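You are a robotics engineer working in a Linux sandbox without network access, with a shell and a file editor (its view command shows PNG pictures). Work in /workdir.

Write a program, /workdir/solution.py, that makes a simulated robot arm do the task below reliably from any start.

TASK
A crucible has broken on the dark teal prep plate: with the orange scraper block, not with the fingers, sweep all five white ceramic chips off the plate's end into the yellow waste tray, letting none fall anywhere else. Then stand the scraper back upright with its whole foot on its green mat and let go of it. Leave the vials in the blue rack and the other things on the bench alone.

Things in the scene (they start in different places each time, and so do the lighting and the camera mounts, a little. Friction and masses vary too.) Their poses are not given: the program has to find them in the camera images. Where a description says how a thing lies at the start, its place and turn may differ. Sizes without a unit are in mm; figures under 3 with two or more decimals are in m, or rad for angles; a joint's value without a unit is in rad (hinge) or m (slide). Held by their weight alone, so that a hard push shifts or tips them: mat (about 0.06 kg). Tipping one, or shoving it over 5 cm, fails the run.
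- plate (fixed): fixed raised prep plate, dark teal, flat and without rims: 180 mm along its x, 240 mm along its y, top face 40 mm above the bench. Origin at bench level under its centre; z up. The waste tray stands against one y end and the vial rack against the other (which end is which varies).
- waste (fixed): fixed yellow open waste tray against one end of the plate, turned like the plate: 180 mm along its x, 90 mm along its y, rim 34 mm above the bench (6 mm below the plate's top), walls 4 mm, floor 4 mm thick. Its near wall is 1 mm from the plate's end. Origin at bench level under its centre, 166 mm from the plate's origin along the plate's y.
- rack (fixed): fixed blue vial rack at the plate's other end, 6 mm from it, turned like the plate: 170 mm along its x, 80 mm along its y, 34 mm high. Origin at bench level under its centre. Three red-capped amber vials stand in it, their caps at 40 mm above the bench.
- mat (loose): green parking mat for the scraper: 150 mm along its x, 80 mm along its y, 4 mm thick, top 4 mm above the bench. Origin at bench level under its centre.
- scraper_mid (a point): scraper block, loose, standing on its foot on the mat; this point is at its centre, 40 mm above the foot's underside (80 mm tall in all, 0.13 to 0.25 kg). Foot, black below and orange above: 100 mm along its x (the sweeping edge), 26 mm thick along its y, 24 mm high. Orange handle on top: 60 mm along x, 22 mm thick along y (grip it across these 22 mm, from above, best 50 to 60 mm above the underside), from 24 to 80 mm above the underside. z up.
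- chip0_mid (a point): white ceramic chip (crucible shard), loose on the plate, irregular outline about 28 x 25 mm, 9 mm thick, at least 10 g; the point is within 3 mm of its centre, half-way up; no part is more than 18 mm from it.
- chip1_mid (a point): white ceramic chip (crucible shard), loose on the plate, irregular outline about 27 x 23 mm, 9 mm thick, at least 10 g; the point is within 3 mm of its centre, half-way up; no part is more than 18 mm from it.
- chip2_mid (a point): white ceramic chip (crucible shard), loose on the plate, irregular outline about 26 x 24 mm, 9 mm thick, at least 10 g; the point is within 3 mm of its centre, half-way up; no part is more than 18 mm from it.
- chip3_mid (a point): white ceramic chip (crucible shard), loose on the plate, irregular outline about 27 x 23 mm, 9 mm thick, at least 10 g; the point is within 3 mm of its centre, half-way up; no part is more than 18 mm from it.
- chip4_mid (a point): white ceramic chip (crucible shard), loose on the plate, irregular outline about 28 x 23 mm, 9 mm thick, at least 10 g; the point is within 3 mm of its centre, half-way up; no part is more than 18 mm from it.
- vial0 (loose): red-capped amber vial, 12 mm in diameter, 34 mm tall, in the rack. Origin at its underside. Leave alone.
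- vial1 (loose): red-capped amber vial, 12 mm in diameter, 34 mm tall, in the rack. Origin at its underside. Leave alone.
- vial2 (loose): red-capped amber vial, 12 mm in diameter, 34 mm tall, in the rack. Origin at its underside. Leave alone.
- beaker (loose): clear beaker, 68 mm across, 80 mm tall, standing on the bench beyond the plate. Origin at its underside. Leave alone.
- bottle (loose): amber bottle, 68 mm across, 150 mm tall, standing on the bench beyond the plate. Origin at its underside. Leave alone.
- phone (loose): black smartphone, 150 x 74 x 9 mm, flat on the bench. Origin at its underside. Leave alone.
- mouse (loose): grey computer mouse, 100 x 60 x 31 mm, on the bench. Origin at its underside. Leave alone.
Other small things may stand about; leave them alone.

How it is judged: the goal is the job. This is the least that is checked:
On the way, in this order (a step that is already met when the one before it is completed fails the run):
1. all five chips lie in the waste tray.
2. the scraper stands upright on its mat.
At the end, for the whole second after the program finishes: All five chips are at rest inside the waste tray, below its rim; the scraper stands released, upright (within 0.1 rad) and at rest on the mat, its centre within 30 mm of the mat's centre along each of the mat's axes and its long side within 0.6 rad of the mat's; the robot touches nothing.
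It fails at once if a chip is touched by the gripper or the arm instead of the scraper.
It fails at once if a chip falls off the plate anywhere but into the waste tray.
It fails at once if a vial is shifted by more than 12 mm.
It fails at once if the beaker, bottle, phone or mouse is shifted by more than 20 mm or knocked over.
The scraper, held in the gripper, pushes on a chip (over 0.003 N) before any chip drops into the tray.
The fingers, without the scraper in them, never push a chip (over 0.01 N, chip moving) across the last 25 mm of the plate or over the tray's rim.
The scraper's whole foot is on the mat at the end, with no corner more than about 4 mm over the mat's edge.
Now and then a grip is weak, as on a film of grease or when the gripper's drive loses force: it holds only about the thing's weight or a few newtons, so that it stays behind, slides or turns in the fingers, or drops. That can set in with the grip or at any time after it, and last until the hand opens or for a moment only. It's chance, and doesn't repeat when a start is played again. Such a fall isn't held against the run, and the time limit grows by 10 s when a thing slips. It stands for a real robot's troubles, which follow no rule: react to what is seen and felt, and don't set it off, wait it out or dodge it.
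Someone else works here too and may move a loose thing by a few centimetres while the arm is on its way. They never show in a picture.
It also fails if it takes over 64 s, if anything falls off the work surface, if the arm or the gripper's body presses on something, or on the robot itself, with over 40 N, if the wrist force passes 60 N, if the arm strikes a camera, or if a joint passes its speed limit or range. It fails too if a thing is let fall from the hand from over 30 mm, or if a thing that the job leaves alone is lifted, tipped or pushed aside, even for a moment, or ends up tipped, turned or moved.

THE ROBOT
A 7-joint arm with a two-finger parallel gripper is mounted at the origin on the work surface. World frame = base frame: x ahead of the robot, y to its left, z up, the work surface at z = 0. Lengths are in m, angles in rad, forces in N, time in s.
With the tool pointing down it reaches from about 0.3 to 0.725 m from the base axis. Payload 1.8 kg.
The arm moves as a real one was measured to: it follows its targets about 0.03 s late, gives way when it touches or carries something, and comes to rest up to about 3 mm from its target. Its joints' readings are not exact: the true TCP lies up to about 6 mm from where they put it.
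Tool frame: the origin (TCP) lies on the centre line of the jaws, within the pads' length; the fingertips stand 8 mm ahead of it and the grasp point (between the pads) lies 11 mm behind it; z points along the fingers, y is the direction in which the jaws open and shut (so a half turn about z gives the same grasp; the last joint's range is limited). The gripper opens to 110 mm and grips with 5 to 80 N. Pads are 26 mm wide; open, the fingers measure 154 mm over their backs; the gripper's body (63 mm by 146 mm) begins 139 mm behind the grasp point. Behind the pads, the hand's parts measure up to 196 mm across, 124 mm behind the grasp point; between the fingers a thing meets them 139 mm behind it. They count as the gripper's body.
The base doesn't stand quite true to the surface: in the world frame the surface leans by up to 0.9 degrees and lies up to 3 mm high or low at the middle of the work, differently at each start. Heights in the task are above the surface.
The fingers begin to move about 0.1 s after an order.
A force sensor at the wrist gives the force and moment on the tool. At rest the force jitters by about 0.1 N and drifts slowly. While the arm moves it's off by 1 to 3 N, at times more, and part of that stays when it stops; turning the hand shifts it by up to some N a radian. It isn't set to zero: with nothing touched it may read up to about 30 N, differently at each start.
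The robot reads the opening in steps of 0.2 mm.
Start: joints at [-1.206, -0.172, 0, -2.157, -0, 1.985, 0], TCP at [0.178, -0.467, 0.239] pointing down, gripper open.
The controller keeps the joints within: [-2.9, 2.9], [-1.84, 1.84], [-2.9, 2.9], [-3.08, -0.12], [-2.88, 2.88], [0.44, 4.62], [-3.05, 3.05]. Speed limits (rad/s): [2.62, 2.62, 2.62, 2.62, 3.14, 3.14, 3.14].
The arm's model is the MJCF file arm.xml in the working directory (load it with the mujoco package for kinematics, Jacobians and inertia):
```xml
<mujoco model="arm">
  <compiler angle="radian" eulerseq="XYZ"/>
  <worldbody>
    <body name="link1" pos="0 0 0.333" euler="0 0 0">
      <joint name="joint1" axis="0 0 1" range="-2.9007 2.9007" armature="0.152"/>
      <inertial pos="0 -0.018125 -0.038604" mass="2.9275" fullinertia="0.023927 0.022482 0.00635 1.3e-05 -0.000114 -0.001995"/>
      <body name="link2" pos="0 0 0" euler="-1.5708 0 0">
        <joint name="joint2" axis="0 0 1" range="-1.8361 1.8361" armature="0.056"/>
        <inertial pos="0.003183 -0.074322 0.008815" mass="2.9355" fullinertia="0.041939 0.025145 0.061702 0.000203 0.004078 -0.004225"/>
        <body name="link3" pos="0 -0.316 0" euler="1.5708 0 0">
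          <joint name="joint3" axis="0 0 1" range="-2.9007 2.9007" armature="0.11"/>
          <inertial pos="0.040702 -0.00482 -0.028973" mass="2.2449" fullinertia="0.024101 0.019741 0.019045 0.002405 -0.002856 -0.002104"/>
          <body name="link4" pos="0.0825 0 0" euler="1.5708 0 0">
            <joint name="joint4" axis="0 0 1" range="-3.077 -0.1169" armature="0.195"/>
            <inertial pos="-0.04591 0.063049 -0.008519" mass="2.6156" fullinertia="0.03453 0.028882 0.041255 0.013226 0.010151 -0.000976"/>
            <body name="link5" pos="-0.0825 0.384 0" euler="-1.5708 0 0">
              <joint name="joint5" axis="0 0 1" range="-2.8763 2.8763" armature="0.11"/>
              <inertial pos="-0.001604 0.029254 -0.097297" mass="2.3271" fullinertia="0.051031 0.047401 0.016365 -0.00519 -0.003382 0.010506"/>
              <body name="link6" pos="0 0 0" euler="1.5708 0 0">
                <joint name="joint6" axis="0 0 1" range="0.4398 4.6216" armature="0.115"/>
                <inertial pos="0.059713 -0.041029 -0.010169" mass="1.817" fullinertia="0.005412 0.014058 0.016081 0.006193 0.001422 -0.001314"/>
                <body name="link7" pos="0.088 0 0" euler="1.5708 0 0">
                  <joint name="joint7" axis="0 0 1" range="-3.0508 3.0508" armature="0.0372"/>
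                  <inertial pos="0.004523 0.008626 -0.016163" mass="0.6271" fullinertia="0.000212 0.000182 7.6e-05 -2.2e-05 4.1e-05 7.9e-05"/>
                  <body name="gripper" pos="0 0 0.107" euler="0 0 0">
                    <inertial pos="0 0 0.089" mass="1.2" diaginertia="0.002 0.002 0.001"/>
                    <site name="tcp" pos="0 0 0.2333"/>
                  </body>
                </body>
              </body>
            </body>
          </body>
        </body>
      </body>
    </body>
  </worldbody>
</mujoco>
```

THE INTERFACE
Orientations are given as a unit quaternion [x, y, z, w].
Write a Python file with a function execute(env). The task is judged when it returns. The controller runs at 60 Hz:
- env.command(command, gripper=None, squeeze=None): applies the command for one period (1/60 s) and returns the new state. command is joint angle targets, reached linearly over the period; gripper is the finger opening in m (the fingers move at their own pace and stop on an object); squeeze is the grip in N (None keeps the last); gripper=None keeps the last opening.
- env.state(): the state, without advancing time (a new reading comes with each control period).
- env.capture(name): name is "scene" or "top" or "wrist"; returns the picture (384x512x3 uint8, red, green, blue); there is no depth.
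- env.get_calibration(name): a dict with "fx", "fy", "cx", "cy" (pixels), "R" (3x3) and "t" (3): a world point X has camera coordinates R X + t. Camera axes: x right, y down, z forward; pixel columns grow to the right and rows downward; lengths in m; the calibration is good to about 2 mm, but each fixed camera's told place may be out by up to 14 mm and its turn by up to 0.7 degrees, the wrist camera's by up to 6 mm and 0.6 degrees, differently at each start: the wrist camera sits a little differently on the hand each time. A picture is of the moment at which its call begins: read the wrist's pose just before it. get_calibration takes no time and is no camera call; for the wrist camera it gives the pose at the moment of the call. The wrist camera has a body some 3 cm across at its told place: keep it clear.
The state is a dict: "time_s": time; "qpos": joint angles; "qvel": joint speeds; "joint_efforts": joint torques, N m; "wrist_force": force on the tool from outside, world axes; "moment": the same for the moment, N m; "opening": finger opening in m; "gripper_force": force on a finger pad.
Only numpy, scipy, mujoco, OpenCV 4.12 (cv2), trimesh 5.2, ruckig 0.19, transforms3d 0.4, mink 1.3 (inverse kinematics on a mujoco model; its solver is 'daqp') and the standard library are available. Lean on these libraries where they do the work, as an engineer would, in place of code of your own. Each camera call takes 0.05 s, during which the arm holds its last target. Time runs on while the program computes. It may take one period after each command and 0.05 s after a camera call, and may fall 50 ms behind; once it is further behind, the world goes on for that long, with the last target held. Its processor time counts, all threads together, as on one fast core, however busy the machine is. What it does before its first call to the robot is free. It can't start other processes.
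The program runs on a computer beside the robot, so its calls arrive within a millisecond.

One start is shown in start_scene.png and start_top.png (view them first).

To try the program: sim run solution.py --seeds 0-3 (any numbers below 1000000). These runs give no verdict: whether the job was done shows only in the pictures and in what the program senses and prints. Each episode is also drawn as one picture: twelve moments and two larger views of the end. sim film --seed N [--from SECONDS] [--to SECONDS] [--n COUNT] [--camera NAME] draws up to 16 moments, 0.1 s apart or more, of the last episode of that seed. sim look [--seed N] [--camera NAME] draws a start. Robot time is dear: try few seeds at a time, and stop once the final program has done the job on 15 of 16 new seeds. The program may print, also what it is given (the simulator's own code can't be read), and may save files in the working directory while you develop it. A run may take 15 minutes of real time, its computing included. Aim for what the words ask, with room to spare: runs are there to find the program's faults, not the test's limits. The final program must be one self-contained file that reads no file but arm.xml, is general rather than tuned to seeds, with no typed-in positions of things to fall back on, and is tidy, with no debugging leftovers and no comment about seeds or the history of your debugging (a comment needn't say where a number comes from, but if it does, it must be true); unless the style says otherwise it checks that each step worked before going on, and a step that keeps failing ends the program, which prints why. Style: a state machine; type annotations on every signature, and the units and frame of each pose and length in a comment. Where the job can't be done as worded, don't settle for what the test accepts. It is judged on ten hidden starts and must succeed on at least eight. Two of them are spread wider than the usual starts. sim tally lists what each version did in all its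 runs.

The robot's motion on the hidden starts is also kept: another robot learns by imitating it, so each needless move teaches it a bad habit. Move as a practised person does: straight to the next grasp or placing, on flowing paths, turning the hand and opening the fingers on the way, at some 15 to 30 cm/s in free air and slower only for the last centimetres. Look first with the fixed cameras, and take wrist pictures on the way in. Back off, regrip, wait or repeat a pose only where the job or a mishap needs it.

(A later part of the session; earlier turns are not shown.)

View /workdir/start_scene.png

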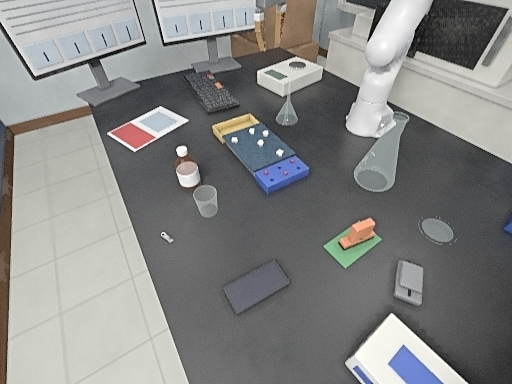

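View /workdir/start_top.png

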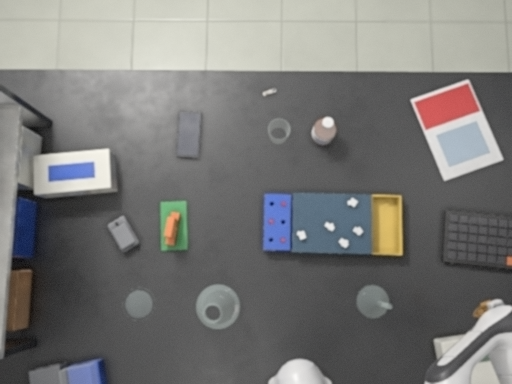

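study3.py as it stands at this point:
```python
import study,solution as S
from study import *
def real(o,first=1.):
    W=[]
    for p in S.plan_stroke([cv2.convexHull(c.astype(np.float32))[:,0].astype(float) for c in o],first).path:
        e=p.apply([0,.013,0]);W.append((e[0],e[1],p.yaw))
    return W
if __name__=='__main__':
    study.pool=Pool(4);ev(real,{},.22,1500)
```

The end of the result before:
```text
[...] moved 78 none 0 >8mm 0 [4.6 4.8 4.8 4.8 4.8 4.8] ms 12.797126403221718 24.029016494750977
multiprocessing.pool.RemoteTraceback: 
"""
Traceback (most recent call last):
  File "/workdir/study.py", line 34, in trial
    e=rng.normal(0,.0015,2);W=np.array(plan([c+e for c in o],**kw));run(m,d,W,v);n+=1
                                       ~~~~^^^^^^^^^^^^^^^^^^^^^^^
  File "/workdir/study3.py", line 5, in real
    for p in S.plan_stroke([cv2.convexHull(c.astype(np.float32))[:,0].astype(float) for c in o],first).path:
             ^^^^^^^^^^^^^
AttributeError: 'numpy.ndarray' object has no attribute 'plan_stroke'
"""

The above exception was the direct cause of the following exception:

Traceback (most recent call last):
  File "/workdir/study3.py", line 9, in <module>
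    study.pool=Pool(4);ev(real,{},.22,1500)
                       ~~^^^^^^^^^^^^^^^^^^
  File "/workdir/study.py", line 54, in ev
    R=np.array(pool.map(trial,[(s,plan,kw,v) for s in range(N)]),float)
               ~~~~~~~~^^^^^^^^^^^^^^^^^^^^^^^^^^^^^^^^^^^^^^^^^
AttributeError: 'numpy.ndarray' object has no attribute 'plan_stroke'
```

```bash
cd /workdir; sed -i 's/solution as S$/solution as SOL/; s/in S.plan/in SOL.plan/' study3.py
python - <<'E'
s=open('study3.py').read().replace("study.pool=Pool(4);ev(real,{},.22,1500)","""P=Pool(4);R=np.array(P.map(trial,[(s,real,{},.22) for s in range(2000)]),float)
    print(np.bincount(R[:,0].astype(int)),R[:,1].sum(),R[:,2].sum())
    for s in np.where(R[:,1]>0)[0]:
        m,d=build(np.random.default_rng(s));o=outlines(m,d);print(s,[np.round(cen(c)*1e3).astype(int).tolist() for c in o])
        while (o:=outlines(m,d)): W=real(o);run(m,d,W,.22);print('   ',round(W[0][0]*1e3),np.round(d.xipos[2:7]*1e3).astype(int).tolist())""")
open('study3.py','w').write(s)
E
python study3.py
```

```text
[   0  111 1883    6] 5.0 142.0
257 [[32, 67], [61, -30], [67, 28], [62, -86], [-13, -11]]
    42 [[1, 154, 16], [15, 161, 8], [62, 149, 8], [32, 145, 14], [-21, 10, 44]]
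    -21 [[1, 154, 16], [15, 161, 8], [62, 149, 8], [32, 145, 14], [-34, 167, 8]]
926 [[-9, 12], [-61, -72], [13, -48], [55, -43], [-68, 34]]
    26 [[-33, 164, 8], [-63, -70, 44], [9, 150, 8], [48, 140, 8], [-68, 35, 44]]
    -43 [[-31, 166, 8], [-36, 151, 15], [9, 150, 8], [48, 140, 8], [-64, 144, 8]]
1126 [[-38, 46], [13, 38], [-11, -70], [-25, -11], [53, -74]]
    27 [[-66, 97, 44], [19, 140, 8], [-45, 92, 44], [-64, 64, 44], [38, 162, 8]]
    -43 [[-46, 159, 14], [19, 140, 8], [-48, 145, 17], [-71, 140, 8], [38, 162, 8]]
1132 [[-57, -82], [-18, 95], [-63, -30], [24, -26], [42, 56]]
    -35 [[-39, 151, 8], [-10, 139, 8], [-87, 56, 44], [35, -13, 44], [42, 57, 44]]
    -43 [[-39, 151, 8], [-10, 139, 8], [-62, 138, 8], [35, -13, 44], [42, 57, 44]]
    37 [[-39, 151, 8], [-10, 139, 8], [-62, 138, 8], [15, 154, 14], [47, 166, 8]]
1342 [[68, 35], [9, 85], [-57, 19], [56, -6], [53, -63]]
    43 [[61, 172, 8], [-20, 154, 8], [-55, 21, 44], [39, 150, 17], [12, 147, 14]]
    -43 [[61, 172, 8], [-20, 154, 8], [-46, 146, 8], [39, 150, 17], [12, 147, 14]]
```

```bash
cd /workdir; awk 'length>120{print FILENAME": "FNR": "length}' src/*.py; cat src/4_plan.py src/5_job.py | head -c 29500
```

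```bash
cd /workdir; cat src/4_plan.py src/5_job.py | tail -c +29400
```

```text
src/2_vision.py: 252: 124
src/4_plan.py: 25: 123
src/5_job.py: 195: 122
src/5_job.py: 269: 124
src/5_job.py: 352: 122

# ------------------------------------------------------------------- strokes

PLOUGH_ANGLE = 0.2  # rad; the blade's outer end leads, so that chips work inwards
INWARD_DRIFT = 0.22  # sideways travel per forward travel once the outer chips are gathered
LANDING_GAP = 0.005  # m behind the nearest chip
LEAN = 0.15  # rad; lifts the foot's heel over the vials' caps, which are level with the plate
STROKE_END = PLATE_HALF_Y + 0.032  # m, plate y; the follow-through throws the chips clear of the tray's wall


@dataclass
class Stroke:
    """Scraper poses (plate frame) from landing to follow-through, and the chips it will take and leave."""
    path: list[Pose]
    takes: list[Array]  # outlines, m, plate frame
    leaves: list[Array]


def blade_at(x: float, y: float, yaw: float, lean: float = 0.0) -> Pose:
    """Scraper pose (plate frame) with the middle of its leading edge on the plate at x, y (m); angles in rad."""
    return level(x, y, PLATE_TOP, yaw) @ Pose(np.zeros(3), turn([-lean, 0, 0])) @ level(0, -FOOT_HALF_Y, 0)


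def plan_stroke(chips: Sequence[Array], first_side: float) -> Stroke:
    """The next stroke for chips (outlines in m, plate frame); if more are needed, best on first_side (sign of plate x)."""
    centres = np.array([centre_of(chip) for chip in chips])
    low, high = min(chip[:, 0].min() for chip in chips), max(chip[:, 0].max() for chip in chips)
    if high - low < 2 * FOOT_HALF_X - 0.004:
        x = (low + high) / 2
        side = np.sign(x) * (abs(x) > 0.02)
    else:
        # The lane's inner corner shoulders chips aside: it has to pass near the plate's middle.
        lanes = {1.0: high - FOOT_HALF_X + 0.010, -1.0: low + FOOT_HALF_X - 0.010}
        side = first_side if first_side * lanes[first_side] > 0.025 else max(lanes, key=lambda s: s * lanes[s])
        x = side * max(side * lanes[side], 0.025)
    x = float(np.clip(x, -0.043, 0.043))
    in_lane = [c for c in chips if c[:, 0].max() > x - FOOT_HALF_X - 0.005 and c[:, 0].min() < x + FOOT_HALF_X + 0.005]
    points = np.vstack(in_lane)
    yaw = side * PLOUGH_ANGLE
    # Land behind every chip in the lane, as nearly at the plough angle as leaves the edge on the plate.
    for landing_yaw in np.linspace(yaw, 0, 5):
        y = (points[:, 1] - np.tan(landing_yaw) * (points[:, 0] - x)).min() - LANDING_GAP
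        trailing = y - FOOT_HALF_X * abs(np.sin(landing_yaw))
        if trailing > -PLATE_HALF_Y:
            break
    y = max(y, 0.002 - PLATE_HALF_Y)
    over_rack = trailing - 2 * FOOT_HALF_Y < -PLATE_HALF_Y - 0.012
    path = [blade_at(x, y, landing_yaw, LEAN * over_rack)]
    if over_rack:
        path += [blade_at(x, y + 0.015, landing_yaw, LEAN)]
        y += 0.055
        path += [blade_at(x, y, yaw)]
    outer = centres[(side * (centres[:, 0] - x) > 0.005) | (side == 0), 1]
    gathered, brink, end_x = max([y + 0.005, *(outer - 0.005)]), PLATE_HALF_Y - 0.010, x
    if gathered < brink - 0.010:
        end_x -= side * min(INWARD_DRIFT * (brink - gathered), max(0.0, side * x - 0.015))
        path += [blade_at(x, gathered, yaw)]
    path += [blade_at(end_x, max(brink, y), 0.6 * yaw), blade_at(end_x, STROKE_END, 0.4 * yaw)]
    taken = np.abs(centres[:, 0] - x) < FOOT_HALF_X - 0.006
    return Stroke(path, list(itertools.compress(chips, taken)), list(itertools.compress(chips, ~taken)))


def chip_around(centre: Array) -> Array:
    """An outline (m) that holds any chip with its middle at centre (m)."""
    angles = np.arange(8) * np.pi / 4
    return centre + CHIP_RADIUS * np.c_[np.cos(angles), np.sin(angles)]


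def clear_spot(chips: Sequence[Array], near: Array) -> Optional[Pose]:
    """Scraper pose (plate frame) wholly on the plate and clear of the chips, closest to a point (m, plate frame)."""
    spots = np.array(list(itertools.product(np.linspace(-0.035, 0.035, 8), np.linspace(-0.095, 0.095, 20))))
    for chip in chips:
        room = (chip.max(0) - chip.min(0)) / 2 + [FOOT_HALF_X + 0.005, FOOT_HALF_Y + 0.005]
        spots = spots[(np.abs(spots - centre_of(chip)) > room).any(1)]
    return level(*spots[np.linalg.norm(spots - near[:2], axis=1).argmin()], PLATE_TOP) if len(spots) else None


# --------------------------------------------------------------------- grips

GRIP = Pose(np.array([0.0, 0.0, 0.044]), turn([np.pi, 0, 0]))  # tool in the scraper frame; pads 55 mm up


def with_tips_above(tool: Pose, z: float) -> Pose:
    """A tool pose (world), drawn back until the fingertips are no lower than height z (m)."""
    tips = tool.apply(box(2 * PAD_HALF_WIDTH, 0.06, TIP_Z, TIP_Z))
    return tool.backed(max(0.0, z - tips[:, 2].min()) / -tool.R[2, 2])


def slanted_grips(scraper: Pose) -> list[tuple[Pose, float]]:
    """Grips (tool in the scraper frame, and width in m) on the handle of a fallen scraper (world pose).

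    The turn that stands it up is shared between the hand's slant on picking and on placing.
    """
    jaws, width = (np.eye(3)[0], 2 * HANDLE_HALF_X) if abs(scraper.R[2, 0]) < abs(scraper.R[2, 1]) \
        else (np.eye(3)[1], HANDLE_THICKNESS)
    along_handle, down = np.array([0.0, 0.0, -1.0]), -scraper.R[2]
    fall = np.arctan2(np.cross(along_handle, down) @ jaws, along_handle @ down)
    grips = []
    for placing_slant, y in itertools.product((0.9, 1.1), (jaws, -jaws)):  # rad from the vertical
        z = turn(np.clip(fall, -placing_slant, placing_slant) * jaws) @ along_handle
        grips.append((Pose(np.array([0.0, 0.0, 0.048]), np.c_[np.cross(y, z), y, z]), width))
    return grips


# ------------------------------------------------------------- state machine

APPROACH_OPENING, RELEASE_OPENING, WIDE_OPENING = 0.075, 0.055, 0.095  # m
SQUEEZE = 40.0  # N
HOVER = 0.090  # m above a grasp, where the fingertips pass well over the handle
CARRY_HEIGHT = 0.090  # m, the foot above the bench
RETURN_HEIGHT = 0.030  # m, the foot above the plate between strokes
SEARCH_HEIGHT, TURN_HEIGHT = 0.21, 0.18  # m, world z of the TCP to look for and to right a fallen scraper
FEEL_HEIGHT = 0.008  # m above a surface, from where the foot feels its way down
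FEEL_SPEED, SWEEP_SPEED = 0.028, 0.23  # m/s
TOUCH_FORCE, PRESS_FORCE, KNOCK_FORCE = 3.0, 6.5, 22.0  # N
PRESS_GAIN = 0.0035  # m/s per N
SLIP_DISTANCE = 0.007  # m
FULL_SUPPORT = 0.095  # m, largest plate y at which the scraper can be let go
MAX_VISITS = 8  # per state


class State(Enum):
    SURVEY = auto()
    APPROACH = auto()
    GRASP = auto()
    CARRY = auto()
    SWEEP = auto()
    PARK = auto()
    CHECK = auto()
    SET_DOWN = auto()
    SEARCH = auto()
    STAND_UP = auto()
    DONE = auto()


class Mishap(Exception):
    """Breaks off a state; the machine goes on in the given one."""

    def __init__(self, reason: str, state: State) -> None:
        super().__init__(reason)
        self.state = state


class Job:
    """What is known of the scene, and one method per state. A state leaves its last motion running for the next."""
    plate: Pose  # world
    plate_from_top: Pose  # world, as the top camera sees it
    mat: Pose  # world
    scraper: Pose  # world, where it last stood
    outward: Array  # world direction of the plate's x that points away from the robot
    stand_direction: Array  # world direction in which a fallen scraper's x is to be stood
    stroke: Stroke

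    def __init__(self, arm: Arm) -> None:
        self.arm = arm
        self.chips: list[Array] = []  # outlines on the plate: x, y in m, plate frame
        self.held: Optional[Pose] = None  # the scraper in the tool frame
        self.grip_sound = True
        self.grip, self.width = GRIP, HANDLE_THICKNESS  # tool in the scraper frame; m between the jaws
        self.plate_touch = 0.0  # m by which the plate was felt above where it was seen
        self.high_landings = 0  # in a row

    def run(self) -> None:
        handlers = {State.SURVEY: self.survey, State.APPROACH: self.approach, State.GRASP: self.grasp,
                    State.CARRY: self.carry, State.SWEEP: self.sweep, State.PARK: self.park,
                    State.CHECK: self.check, State.SET_DOWN: self.set_down, State.SEARCH: self.search,
                    State.STAND_UP: self.stand_up}
        visits = dict.fromkeys(State, 0)
        state, trouble = State.SURVEY, "chips remain on the plate"
        while state is not State.DONE:
            visits[state] += 1
            if visits[state] > MAX_VISITS:
                raise Failure(f"{state.name} keeps failing: {trouble}")
            print(f"{self.arm.time:5.1f} s  {state.name}")
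            try:
                state = handlers[state]()
            except Mishap as mishap:
                print(f"{self.arm.time:5.1f} s    {mishap}")
                self.arm.halt()
                self.arm.touching = False
                state, trouble = mishap.state, str(mishap)

    # Watching and looking.

    def tick(self) -> None:
        """One control period, watching the grip and the wrist force."""
        arm = self.arm
        arm.tick()
        if self.held is not None:
            if arm.state["opening"] < self.width / 2:
                raise Mishap("the scraper has left the fingers", State.SEARCH)
            if arm.state["gripper_force"] < SQUEEZE / 2:
                self.distrust_grip("the grip has lost its force")
        if np.linalg.norm(arm.tool.p - arm.target.p) > 0.05:
            raise Failure("the arm cannot follow its path")
        if np.linalg.norm(arm.load()) > KNOCK_FORCE:
            arm.freeze()
            arm.go([arm.lead.backed(0.015)], LIFT_SPEED)
            while not arm.at_rest:
                arm.tick()
            raise Mishap("the hand met something", State.SEARCH if self.held is None else State.SET_DOWN)

    def until(self, condition: Callable[[], bool]) -> None:
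        """Follow the waypoints until a condition holds or they end."""
        while not (condition() or self.arm.at_rest):
            self.tick()

    def settle(self) -> None:
        """Follow the waypoints to their end."""
        self.until(lambda: False)

    def until_near(self, pose: Pose, distance: float) -> None:
        """Follow the waypoints until the tool is within a level distance (m) of a world pose."""
        self.until(lambda: np.linalg.norm(self.arm.tool.p[:2] - pose.p[:2]) < distance)

    def distrust_grip(self, reason: str) -> None:
        if self.grip_sound:
            print(f"{self.arm.time:5.1f} s    {reason}")
        self.grip_sound = False

    def look(self) -> View:
        """A wrist picture, in which a held scraper is checked and then masked."""
        view = self.arm.look("wrist")
        if self.held is not None:
            seen, share = self.held_in(view)
            if share < 0.5 or np.linalg.norm(seen.p - self.held.p) > SLIP_DISTANCE:
                self.distrust_grip("the scraper has moved in the fingers")
                self.held = seen if share >= 0.5 else self.held
            for part in (FOOT, HANDLE):
                view.hide((view.tool @ self.held).apply(part), 3)
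        return view

    def held_in(self, view: View) -> tuple[Pose, float]:
        """The held scraper (tool frame) as a wrist picture shows it, and the share of its outline that matches."""
        pose, share = fit_pose([view], SCRAPER_MODEL, view.tool @ self.held,
                               (0.006, 0.002, 0.008, 0.002, 0.01, 0.01), (16, 6, 3))
        return view.tool.inv() @ pose, share

    def watch_plate(self, view: View) -> None:
        """Refine the plate's pose and bring the chips up to date where the picture shows them."""
        pose, share = fit_pose([view], PLATE_MODEL, self.plate, (0.003, 0.003, 0.003, 0.004, 0.004, 0.006), (8, 4, 3))
        if share > 0.5:
            self.plate = pose
        self.update_chips(view, self.plate)

    def watch_scraper(self, view: View) -> bool:
        """Refine the free scraper's pose; returns whether the picture shows it."""
        if self.scraper.R[2, 2] > 0.99:
            seen = find_standing_scraper(view, self.scraper)
        else:
            seen, share = fit_pose([view], SCRAPER_MODEL, self.scraper, resting_spread(self.scraper, 0.02))
            seen = seen if share > 0.45 else None
        self.scraper = seen or self.scraper
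        return seen is not None

    def update_chips(self, view: View, plate: Pose) -> None:
        """Replace the chips in sight by what a picture shows; plate is its world pose for that camera."""
        found = find_chips(view, plate)
        whole = [outline for outline, complete in found if complete]

        def among(outline: Array, others: Sequence[Array], distance: float) -> bool:
            return any(np.linalg.norm(centre_of(outline) - centre_of(other)) < distance for other in others)

        def in_sight(outline: Array) -> bool:
            outline = (outline + 0.5 * centre_of(outline)) / 1.5
            points = plate.apply(np.c_[outline, np.full(len(outline), PLATE_TOP + CHIP_THICKNESS)])
            return bool(view.free_at(view.project(points)).mean() > 0.7)

        cut = [outline for outline, complete in found if not complete]
        hidden = [chip for chip in self.chips if not among(chip, whole, CHIP_RADIUS)
                  and (among(chip, cut, CHIP_RADIUS) or not in_sight(chip))]
        # Of a chip that is new and partly hidden, only the middle is roughly known.
        self.chips = whole + hidden + [chip_around(centre_of(c)) for c in cut if not among(c, hidden, CHIP_RADIUS)]

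    # Moving the scraper.

    def tool_for(self, scraper: Pose) -> Pose:
        """Tool pose (world) that puts the held scraper at a world pose, or at its half turn."""
        return facing(scraper, self.outward) @ self.held.inv()

    def foot(self) -> Pose:
        """The held scraper's pose (world) at the lead."""
        return self.arm.lead @ self.held

    def travel(self, goal: Pose, height: float) -> None:
        """Head for the place above a scraper pose (world), the foot at least at height (m, world z)."""
        arm = self.arm
        arm.halt()
        if self.foot().p[2] < height - 0.02:
            arm.go([arm.lead.raised(height - 0.012 - self.foot().p[2])], LIFT_SPEED)
        start = arm.waypoints[-1][0] if arm.waypoints else arm.lead
        end = self.tool_for(goal.at_height(height))
        # Glassware stands beside the plate: come and go over its end.
        ends = self.plate.inv().apply([start.p, end.p])
        outside = np.abs(ends[:, 1]) > END_SPACING + 0.05
        control = (start.p + end.p) / 2
        if outside[0] != outside[1]:
            control = self.plate.apply([ends[~outside][0, 0] / 2, np.sign(ends[outside][0, 1]) * (END_SPACING + 0.04), 0])
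        arm.go(curve(start, np.r_[control[:2], max(start.p[2], end.p[2])], end), FREE_SPEED)

    def touch_down(self, target: Pose, tolerance: float) -> Optional[float]:
        """Lower the tool from above to a world pose, feeling for the surface down to tolerance (m) below it.

        Returns how far (m) above the pose the surface was felt, or None.
        """
        arm = self.arm
        height = FEEL_HEIGHT if self.grip_sound else 2.5 * FEEL_HEIGHT
        arm.go([target.raised(height)], DESCENT_SPEED)
        self.until_near(target, 0.005)
        self.until(lambda: not arm.waypoints and (arm.tool.p[2] < target.p[2] + height + 0.006 or arm.load()[2] > 8))
        arm.touching = True
        felt = 0
        while felt < 2:
            if arm.lead.p[2] < target.p[2] - tolerance:
                arm.touching = False
                return None
            felt = felt + 1 if arm.load()[2] > TOUCH_FORCE else 0
            if not felt:
                arm.nudge(-FEEL_SPEED * PERIOD)
            self.tick()
        if arm.tool.p[2] - arm.lead.p[2] > 0.005:  # met before the fast descent had ended
            arm.freeze()
        return arm.tool.p[2] - target.p[2]

    def open_fingers(self, opening: float) -> None:
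        """Order an opening (m) and wait until the fingers are well on their way."""
        arm = self.arm
        arm.opening, deadline = opening, arm.time + 1.0
        while arm.state["opening"] < opening - 0.015 and arm.time < deadline:
            self.tick()

    def let_go(self, opening: float) -> None:
        """Open the fingers to opening (m) around the standing scraper."""
        held, self.held = self.arm.tool @ self.held, None
        self.scraper = level(*held.p, held.yaw)
        self.open_fingers(opening)
        self.arm.touching = False

    def regrip(self, standing: Optional[Pose] = None) -> State:
        """Open around the scraper and let it come to rest; standing is its world pose, if not where it was held."""
        self.let_go(APPROACH_OPENING)
        self.scraper = level(*standing.p, standing.yaw) if standing else self.scraper
        deadline = self.arm.time + 0.2
        while self.arm.time < deadline:
            self.tick()
        return State.APPROACH

    def blade_edge(self) -> Array:
        """Middle (m, plate frame) of the held foot's lower edge on the tray's side."""
        foot = self.plate.inv() @ self.arm.tool @ self.held
        return foot.apply([0.0, np.sign(foot.R[1, 1]) * FOOT_HALF_Y, 0.0])

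    def floor_under(self, point: Array) -> float:
        """Height (m, world z) of bench, plate, tray or rack under a world point (m)."""
        x, y, _ = self.plate.inv().apply(point)
        if abs(x) > PLATE_HALF_X or abs(y) > END_SPACING + 0.045:
            return self.mat.p[2]
        return self.plate.p[2] + (TRAY_FLOOR if y > PLATE_HALF_Y else PLATE_TOP if y > -PLATE_HALF_Y else RIM_TOP)

    def grasp_pose(self, grip: Pose) -> Pose:
        """Tool pose (world) for a grip (scraper frame), the fingertips clear of the floor and of any chips."""
        tool = self.scraper @ grip
        x, y, _ = self.plate.inv().apply(tool.p)
        if abs(x) < PLATE_HALF_X + 0.01 and abs(y) < END_SPACING + 0.045:
            in_tray_flat = y > PLATE_HALF_Y and grip is not GRIP
            lowest = self.plate.p[2] + CHIP_THICKNESS + 0.003 + (TRAY_FLOOR if in_tray_flat else PLATE_TOP)
        else:
            lowest = self.floor_under(tool.p) + 0.006
        return with_tips_above(tool, lowest)

    def head_for_grasp(self) -> Pose:
        """Aim the open fingers at the handle, by way of a hover if they are off its line; returns the tool pose (world)."""
        arm = self.arm
        if self.grip is GRIP:
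            self.scraper = facing(self.scraper, self.outward)
        grasp = self.grasp_pose(self.grip)
        *across, along = grasp.inv().apply(arm.lead.p)
        off_line, above = np.hypot(*across), -along
        arm.halt()
        if angle_between(arm.lead, grasp) < 0.3 and off_line < (0.04 if above > HOVER - 0.025 else 0.014):
            arm.lead = grasp.backed(above)
        else:
            if arm.lead.p[2] < min(arm.tool.p[2] - 0.01, grasp.p[2] + HOVER - 0.025):
                arm.freeze()  # the fingers are about to come down on the handle
            arm.go([arm.lead.raised(max(0.0, grasp.p[2] + HOVER - 0.015 - arm.lead.p[2]))], LIFT_SPEED)
            arm.go([grasp.backed(HOVER)], FREE_SPEED)
        arm.go([grasp], DESCENT_SPEED)
        return grasp

    def crowding(self, tool: Pose) -> float:
        """A cost (as rad of joint travel) for a slanted hand (world pose) that leans out low or among the glassware."""
        hand = tool.apply(np.vstack((box(0.063, 0.196, -0.135, -0.22), box(0.11, 0.11, -0.26, -0.36),
                                     [0.09, 0.0, -0.21])))
        x, y, _ = self.plate.inv().apply(hand).T
        beyond_plate = (x * np.sign(self.plate.R[:, 0] @ self.outward) - PLATE_HALF_X) * (np.abs(y) < 0.25)
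        towards_base = 0.38 - np.hypot(hand[:, 0], hand[:, 1])
        if hand[:, 2].min() < PLATE_TOP + 0.02:
            return np.inf
        return 100 * np.r_[0.0, beyond_plate[hand[:, 2] < 0.17], towards_base[hand[:, 2] < 0.28]].max()

    def choose_slanted_grip(self) -> None:
        """Choose the grip on the fallen scraper, and its heading on the mat, that ask least of the arm."""
        arm, options = self.arm, []
        above_mat = (facing(self.mat, self.outward) @ GRIP).backed(HOVER + 0.02)
        for (grip, width), sign in itertools.product(slanted_grips(self.scraper), (1, -1)):
            pick, direction = self.grasp_pose(grip), sign * self.mat.R[:, 0]
            place = facing(self.mat, direction) @ grip
            effort = arm.kinematics.effort(arm.q, [pick.backed(HOVER), pick, pick.at_height(TURN_HEIGHT),
                                                   place.at_height(TURN_HEIGHT), place, place.backed(HOVER), above_mat])
            effort += self.crowding(pick) + self.crowding(place)
            options.append((effort, grip, width, direction))
        effort, self.grip, self.width, self.stand_direction = min(options, key=lambda option: option[0])
        if not np.isfinite(effort):
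            raise Failure("the fallen scraper lies where the arm cannot stand it up")

    def plan(self) -> Pose:
        """Plan the next stroke, on the robot's side first; returns the landing pose (scraper, world)."""
        self.stroke = plan_stroke(self.chips, -np.sign(self.plate.R[:, 0] @ self.outward))
        return (self.plate @ self.stroke.path[0]).raised(self.plate_touch)

    def after_lift(self) -> State:
        return State.CARRY if self.chips else State.PARK

    # The states.

    def survey(self) -> State:
        """Find everything from above, then measure plate and chips with the wrist camera on the way to the scraper."""
        arm = self.arm
        top = arm.look("top")
        plate, mat = find_plate(top), find_mat(top, None)
        if plate is None or mat is None:
            raise Mishap("plate or mat not seen from above", State.SURVEY)
        self.plate = self.plate_from_top = plate
        self.mat = mat
        self.scraper = (orange_patch(top, mat.apply(SCRAPER_MID), 0.12) or mat).at_height(mat.p[2] + MAT_TOP)
        self.outward = plate.R[:, 0] * np.sign(plate.R[:, 0] @ plate.p)
        self.update_chips(top, plate)
        arm.mount_error = np.zeros(3)
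        arm.mount_error = camera_mount_error(arm.look("wrist"))

        hover = (facing(self.scraper, self.outward) @ GRIP).raised(HOVER)
        vantage = np.r_[(plate.p - 0.055 * self.outward)[:2], arm.tool.p[2] - 0.01]
        knots = np.array([arm.tool.p, vantage, hover.p])
        lengths = np.r_[0, np.cumsum(np.linalg.norm(np.diff(knots, axis=0), axis=1))]
        spline, start = CubicSpline(lengths, knots, bc_type="natural"), arm.lead
        arm.go([Pose(spline(s), between(start, hover, min(1.0, s / lengths[1])).R)
                for s in np.linspace(0, lengths[2], 25)[1:]], FREE_SPEED)
        arm.opening = APPROACH_OPENING
        self.until(lambda: (arm.tool.p - vantage) @ spline(lengths[1], 1) > -0.01)
        view = self.look()
        # The top camera's error is much the same across the bench.
        pose, share = fit_pose([view], PLATE_MODEL, find_plate(view) or plate, (0.01, 0.01, 0.005, 0.008, 0.008, 0.02))
        if share > 0.5:
            self.plate = pose
            self.mat, self.scraper = (Pose(p.p + (pose.p - plate.p) * [1, 1, 0.5], p.R) for p in (self.mat, self.scraper))
            self.update_chips(view, pose)
        if not self.chips:
            raise Failure("no chips seen on the plate")
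        self.until_near(hover, 0.16)
        return State.APPROACH

    def approach(self) -> State:
        """Bring the open fingers around the handle, correcting the aim from wrist pictures on the way in."""
        arm = self.arm
        arm.opening = APPROACH_OPENING if self.width == HANDLE_THICKNESS else WIDE_OPENING
        view = self.look()
        if not self.watch_scraper(view) and np.linalg.norm(arm.tool.p - self.scraper.p) < HANDLE_TOP:
            raise Mishap("the scraper does not stand between the fingers", State.SEARCH)
        self.mat = find_mat(view, self.mat) or self.mat
        grasp = self.head_for_grasp()
        for distance in (HOVER + 0.006, 0.060):
            if len(arm.waypoints) < 2 and np.linalg.norm(arm.tool.p - grasp.p) < distance - 0.02:
                continue
            self.until(lambda: len(arm.waypoints) < 2 and np.linalg.norm(arm.tool.p - grasp.p) < distance)
            if not self.watch_scraper(self.look()) and distance > HOVER:
                raise Mishap("the scraper is not where it should be", State.SEARCH)
            grasp = self.head_for_grasp()
        self.until(lambda: not arm.waypoints and np.linalg.norm(arm.tool.p - grasp.p) < 0.008)
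        return State.GRASP

    def grasp(self) -> State:
        """Close on the handle, measure how it sits in the fingers, lift, and see that it comes along."""
        arm = self.arm
        arm.opening, arm.squeeze = 0.0, SQUEEZE
        deadline = arm.time + 0.7
        while arm.time < deadline and not (arm.state["gripper_force"] > SQUEEZE / 2
                                           and arm.state["opening"] < self.width + 0.003):
            self.tick()
        if abs(arm.state["opening"] - self.width) > 0.006:
            self.open_fingers(WIDE_OPENING)
            raise Mishap("the fingers did not close on the handle", State.SEARCH)
        if arm.state["gripper_force"] < SQUEEZE / 2:
            self.open_fingers(self.width + 0.045)
            raise Mishap("the grip is weak", State.APPROACH)
        # The jaws centre the handle and square it to themselves.
        offset = arm.tool.inv().apply(self.scraper.apply(self.grip.p)) * [1, 0, 1]
        self.held, self.grip_sound = level(*offset) @ self.grip.inv(), True
        if self.grip is not GRIP:
            return State.STAND_UP
        seen, share = self.held_in(arm.look("wrist"))
        self.held = seen if share > 0.5 else self.held
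        start, standing = arm.lead, arm.tool @ self.held
        height = PLATE_TOP + RETURN_HEIGHT if standing.p[2] > PLATE_TOP / 2 else CARRY_HEIGHT
        arm.go([start.raised(max(0.03, height - 0.012 - standing.p[2]))], LIFT_SPEED)
        self.until(lambda: arm.tool.p[2] > start.p[2] + 0.010)
        self.look()
        if not self.grip_sound:
            arm.halt()
            arm.lead = start
            if (arm.tool @ self.held).p[2] > standing.p[2] + 0.005:
                self.settle()
            return self.regrip(standing)
        return self.after_lift()

    def carry(self) -> State:
        """Take the scraper behind the chips, looking at them on the way, and land it on the plate."""
        arm = self.arm
        over_plate = bool(abs(self.plate.inv().apply(self.foot().p)[1]) < END_SPACING)
        height = self.plate.p[2] + (PLATE_TOP + RETURN_HEIGHT if over_plate else CARRY_HEIGHT)
        landing = self.plan()
        self.travel(landing, height)
        self.until(lambda: (arm.tool @ self.held).p[2] > height - 0.02)
        left = np.linalg.norm(arm.tool.p[:2] - landing.p[:2])
        for distance in [left] * over_plate + [d for d in (0.30, 0.16, 0.06) if d < left - 0.05]:
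            self.until(lambda: not self.grip_sound or np.linalg.norm(arm.tool.p[:2] - landing.p[:2]) <= distance)
            self.watch_plate(self.look())
            if not self.chips:
                return State.PARK
            if not self.grip_sound:
                return State.SET_DOWN
            landing = self.plan()
            self.travel(landing, height)
        felt = self.touch_down(self.tool_for(landing), 0.012)
        if felt is None:
            raise Mishap("the plate was not felt under the scraper", State.SET_DOWN)
        self.high_landings = self.high_landings + 1 if felt > 0.006 else 0
        if self.high_landings == 1:
            self.chips.append(chip_around(self.stroke.path[0].p[:2]))
            raise Mishap("the scraper has landed on something", State.CARRY)
        if self.high_landings == 2:
            raise Mishap("the scraper hangs askew", State.SET_DOWN)
        self.plate_touch += felt
        return State.SWEEP

    def sweep(self) -> State:
        """One stroke into the tray, with the foot pressed lightly on the plate."""
        arm = self.arm
        path = [self.tool_for(self.plate @ pose) for pose in self.stroke.path]
        offset = arm.lead.p[2] - path[0].p[2]
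        arm.go([pose.raised(offset) for pose in path[1:]], SWEEP_SPEED)
        arm.go([path[-1].raised(offset + RETURN_HEIGHT)], LIFT_SPEED)
        start = edge = self.blade_edge()
        try:
            while len(arm.waypoints) > 1:
                arm.nudge(np.clip(PRESS_GAIN * (arm.load()[2] - PRESS_FORCE), -FEEL_SPEED, FEEL_SPEED) * PERIOD)
                self.tick()
                edge = self.blade_edge()
                if start[2] - edge[2] > 0.0035 + 0.014 * (edge[1] - start[1]):  # more than the plate can slope
                    self.distrust_grip("the scraper gives way in the fingers")
                y = self.plate.inv().apply(self.foot().p)[1]
                if not self.grip_sound and y > -FULL_SUPPORT:
                    arm.halt()
                    arm.lead = Pose(arm.lead.p - max(0.0, y - FULL_SUPPORT) * self.plate.R[:, 1], arm.lead.R)
                    self.settle()
                    edge = self.blade_edge()
                    return self.regrip()
        finally:
            self.chips = self.stroke.leaves + [chip + [0.0, max(0.0, edge[1] - chip[:, 1].min())]
                                               for chip in self.stroke.takes]
        self.chips = self.stroke.leaves
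        self.until(lambda: not arm.waypoints)
        arm.touching = False
        return self.after_lift()
```

```text
elf.until(lambda: not arm.waypoints)
        arm.touching = False
        return self.after_lift()

    def park(self) -> State:
        """Make sure that the plate is clear on the way to the mat, and stand the scraper in the mat's middle."""
        arm = self.arm
        start, height = arm.tool, self.plate.p[2] + CARRY_HEIGHT
        self.travel(self.mat, height)
        self.until(lambda: np.linalg.norm(arm.tool.p - start.p) > 0.09)
        self.watch_plate(self.look())
        if self.chips:
            return State.CARRY
        for distance in (0.16, 0.07):
            self.until_near(self.mat, distance)
            self.mat = find_mat(self.look(), self.mat) or self.mat
            self.travel(self.mat, height)
        self.until_near(self.mat, 0.02)
        self.update_chips(arm.look("top"), self.plate_from_top)
        if self.chips:
            return State.CARRY
        if self.touch_down(self.tool_for(self.mat.raised(MAT_TOP)), 0.015) is None:
            self.distrust_grip("the mat was not felt under the scraper")
        self.let_go(RELEASE_OPENING)
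        arm.go([arm.lead.backed(HOVER - 0.01)], LIFT_SPEED)
        return State.CHECK

    def check(self) -> State:
        """With the hand clear, see that the chips are in the tray and the scraper stands wholly on its mat."""
        self.settle()
        view = self.look()
        if not self.watch_scraper(view):
            raise Mishap("the scraper does not stand upright", State.SEARCH)
        self.mat = find_mat(view, self.mat) or self.mat
        on_mat = self.mat.inv() @ self.scraper
        if (np.abs(on_mat.apply(FOOT)[:, :2]) > MAT[-1, :2]).any() or np.abs(on_mat.p[:2]).max() > 0.02:
            raise Mishap("the scraper stands off its mat's middle", State.APPROACH)
        top = self.arm.look("top")
        self.update_chips(top, self.plate_from_top)
        if self.chips:
            raise Mishap("chips remain on the plate", State.APPROACH)
        if white_in_tray(top, self.plate_from_top) < CHIP_AREA:
            raise Failure("the plate is clear, but the chips are not seen in the tray")
        return State.DONE

    def set_down(self) -> State:
        """Stand the scraper on a clear part of the plate or on the mat, whichever is nearer, to take a new grip."""
        here = self.plate.inv().apply(self.foot().p)
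        spot = clear_spot(self.chips, here)
        goal = self.mat.raised(MAT_TOP)
        if spot is not None and np.linalg.norm(spot.p - here) < np.linalg.norm(goal.p - self.foot().p):
            goal = self.plate @ spot
        self.travel(goal, max(self.foot().p[2], self.plate.p[2] + PLATE_TOP + RETURN_HEIGHT))
        self.touch_down(self.tool_for(goal), 0.015)
        return self.regrip((self.arm.tool @ self.held).at_height(goal.p[2]))

    def search(self) -> State:
        """Rise to where the scraper can be seen, work out how it lies, and choose a grip."""
        arm = self.arm
        near = np.r_[(arm.tool.p if self.held is not None else self.scraper.p)[:2], SCRAPER_MID[2]]
        self.held, arm.opening = None, APPROACH_OPENING
        upright = facing(level(*arm.lead.p, self.plate.yaw), self.outward) @ Pose(np.zeros(3), GRIP.R)
        arm.go([arm.lead.raised(0.04), upright.at_height(SEARCH_HEIGHT)], FREE_SPEED)
        self.settle()
        views = [self.look()]
        patch = orange_patch(views[0], near, 0.16)
        if patch is None:
            views = []
            patch = orange_patch(arm.look("scene"), near, 0.25) or orange_patch(arm.look("top"), near, 0.4)
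        if patch is None:
            raise Mishap("the scraper is nowhere to be seen", State.SEARCH)
        # Two pictures from different sides give depth.
        aside = np.cross([0, 0, 1], self.outward)
        aside *= 0.07 * np.sign(aside @ (patch.p - arm.tool.p))
        for side in (-1, 1)[len(views):]:
            vantage = Pose(patch.p - 0.04 * self.outward + side * aside, upright.R)
            arm.go([vantage.at_height(SEARCH_HEIGHT)], FREE_SPEED)
            self.until_near(vantage, 0.01)
            views.append(self.look())
            patch = orange_patch(views[-1], patch.p, 0.08) or patch
        self.watch_plate(views[-1])
        self.mat = find_mat(views[-1], self.mat) or self.mat
        floor = self.floor_under(patch.p)
        props_near = (np.abs(self.plate.inv().apply(patch.p)[:2]) < TRAY[-1, :2] + 0.06).all()
        seen = find_fallen_scraper(views, np.r_[patch.p[:2], floor + 0.025], floor, props_near)
        if seen is None:
            self.scraper = patch
            raise Mishap("how the scraper lies cannot be made out", State.SEARCH)
        self.scraper, self.grip, self.width = seen, GRIP, HANDLE_THICKNESS
        if seen.R[2, 2] < np.cos(0.7):
            self.choose_slanted_grip()
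        return State.APPROACH

    def stand_up(self) -> State:
        """Lift the fallen scraper, turn it upright in the air and stand it on the mat."""
        arm = self.arm
        target = facing(self.mat, self.stand_direction).raised(MAT_TOP) @ self.held.inv()
        arm.go([arm.lead.at_height(TURN_HEIGHT)], LIFT_SPEED)
        arm.go([target.at_height(TURN_HEIGHT)], FREE_SPEED)
        self.until(lambda: not arm.waypoints)
        self.grip_sound = False  # how it sits in the fingers is only roughly known
        self.touch_down(target, 0.025)
        self.let_go(self.width + 0.035)
        self.scraper = level(*self.scraper.p[:2], self.mat.p[2] + MAT_TOP, self.scraper.yaw)
        self.grip, self.width = GRIP, HANDLE_THICKNESS
        arm.go([arm.lead.backed(HOVER), (facing(self.scraper, self.outward) @ GRIP).backed(HOVER + 0.02)], LIFT_SPEED)
        self.until(lambda: not arm.waypoints)
        return State.APPROACH if self.chips else State.CHECK


def execute(env: Any) -> None:
    cv2.setNumThreads(1)
    kinematics = Kinematics()
    arm = Arm(env, kinematics)
    try:
        Job(arm).run()
        print("Done: the plate is clear and the scraper stands on its mat.")
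    except Failure as failure:
        print(f"Stopped: {failure}")
        arm.halt()
        while not arm.at_rest:
            arm.tick()
```

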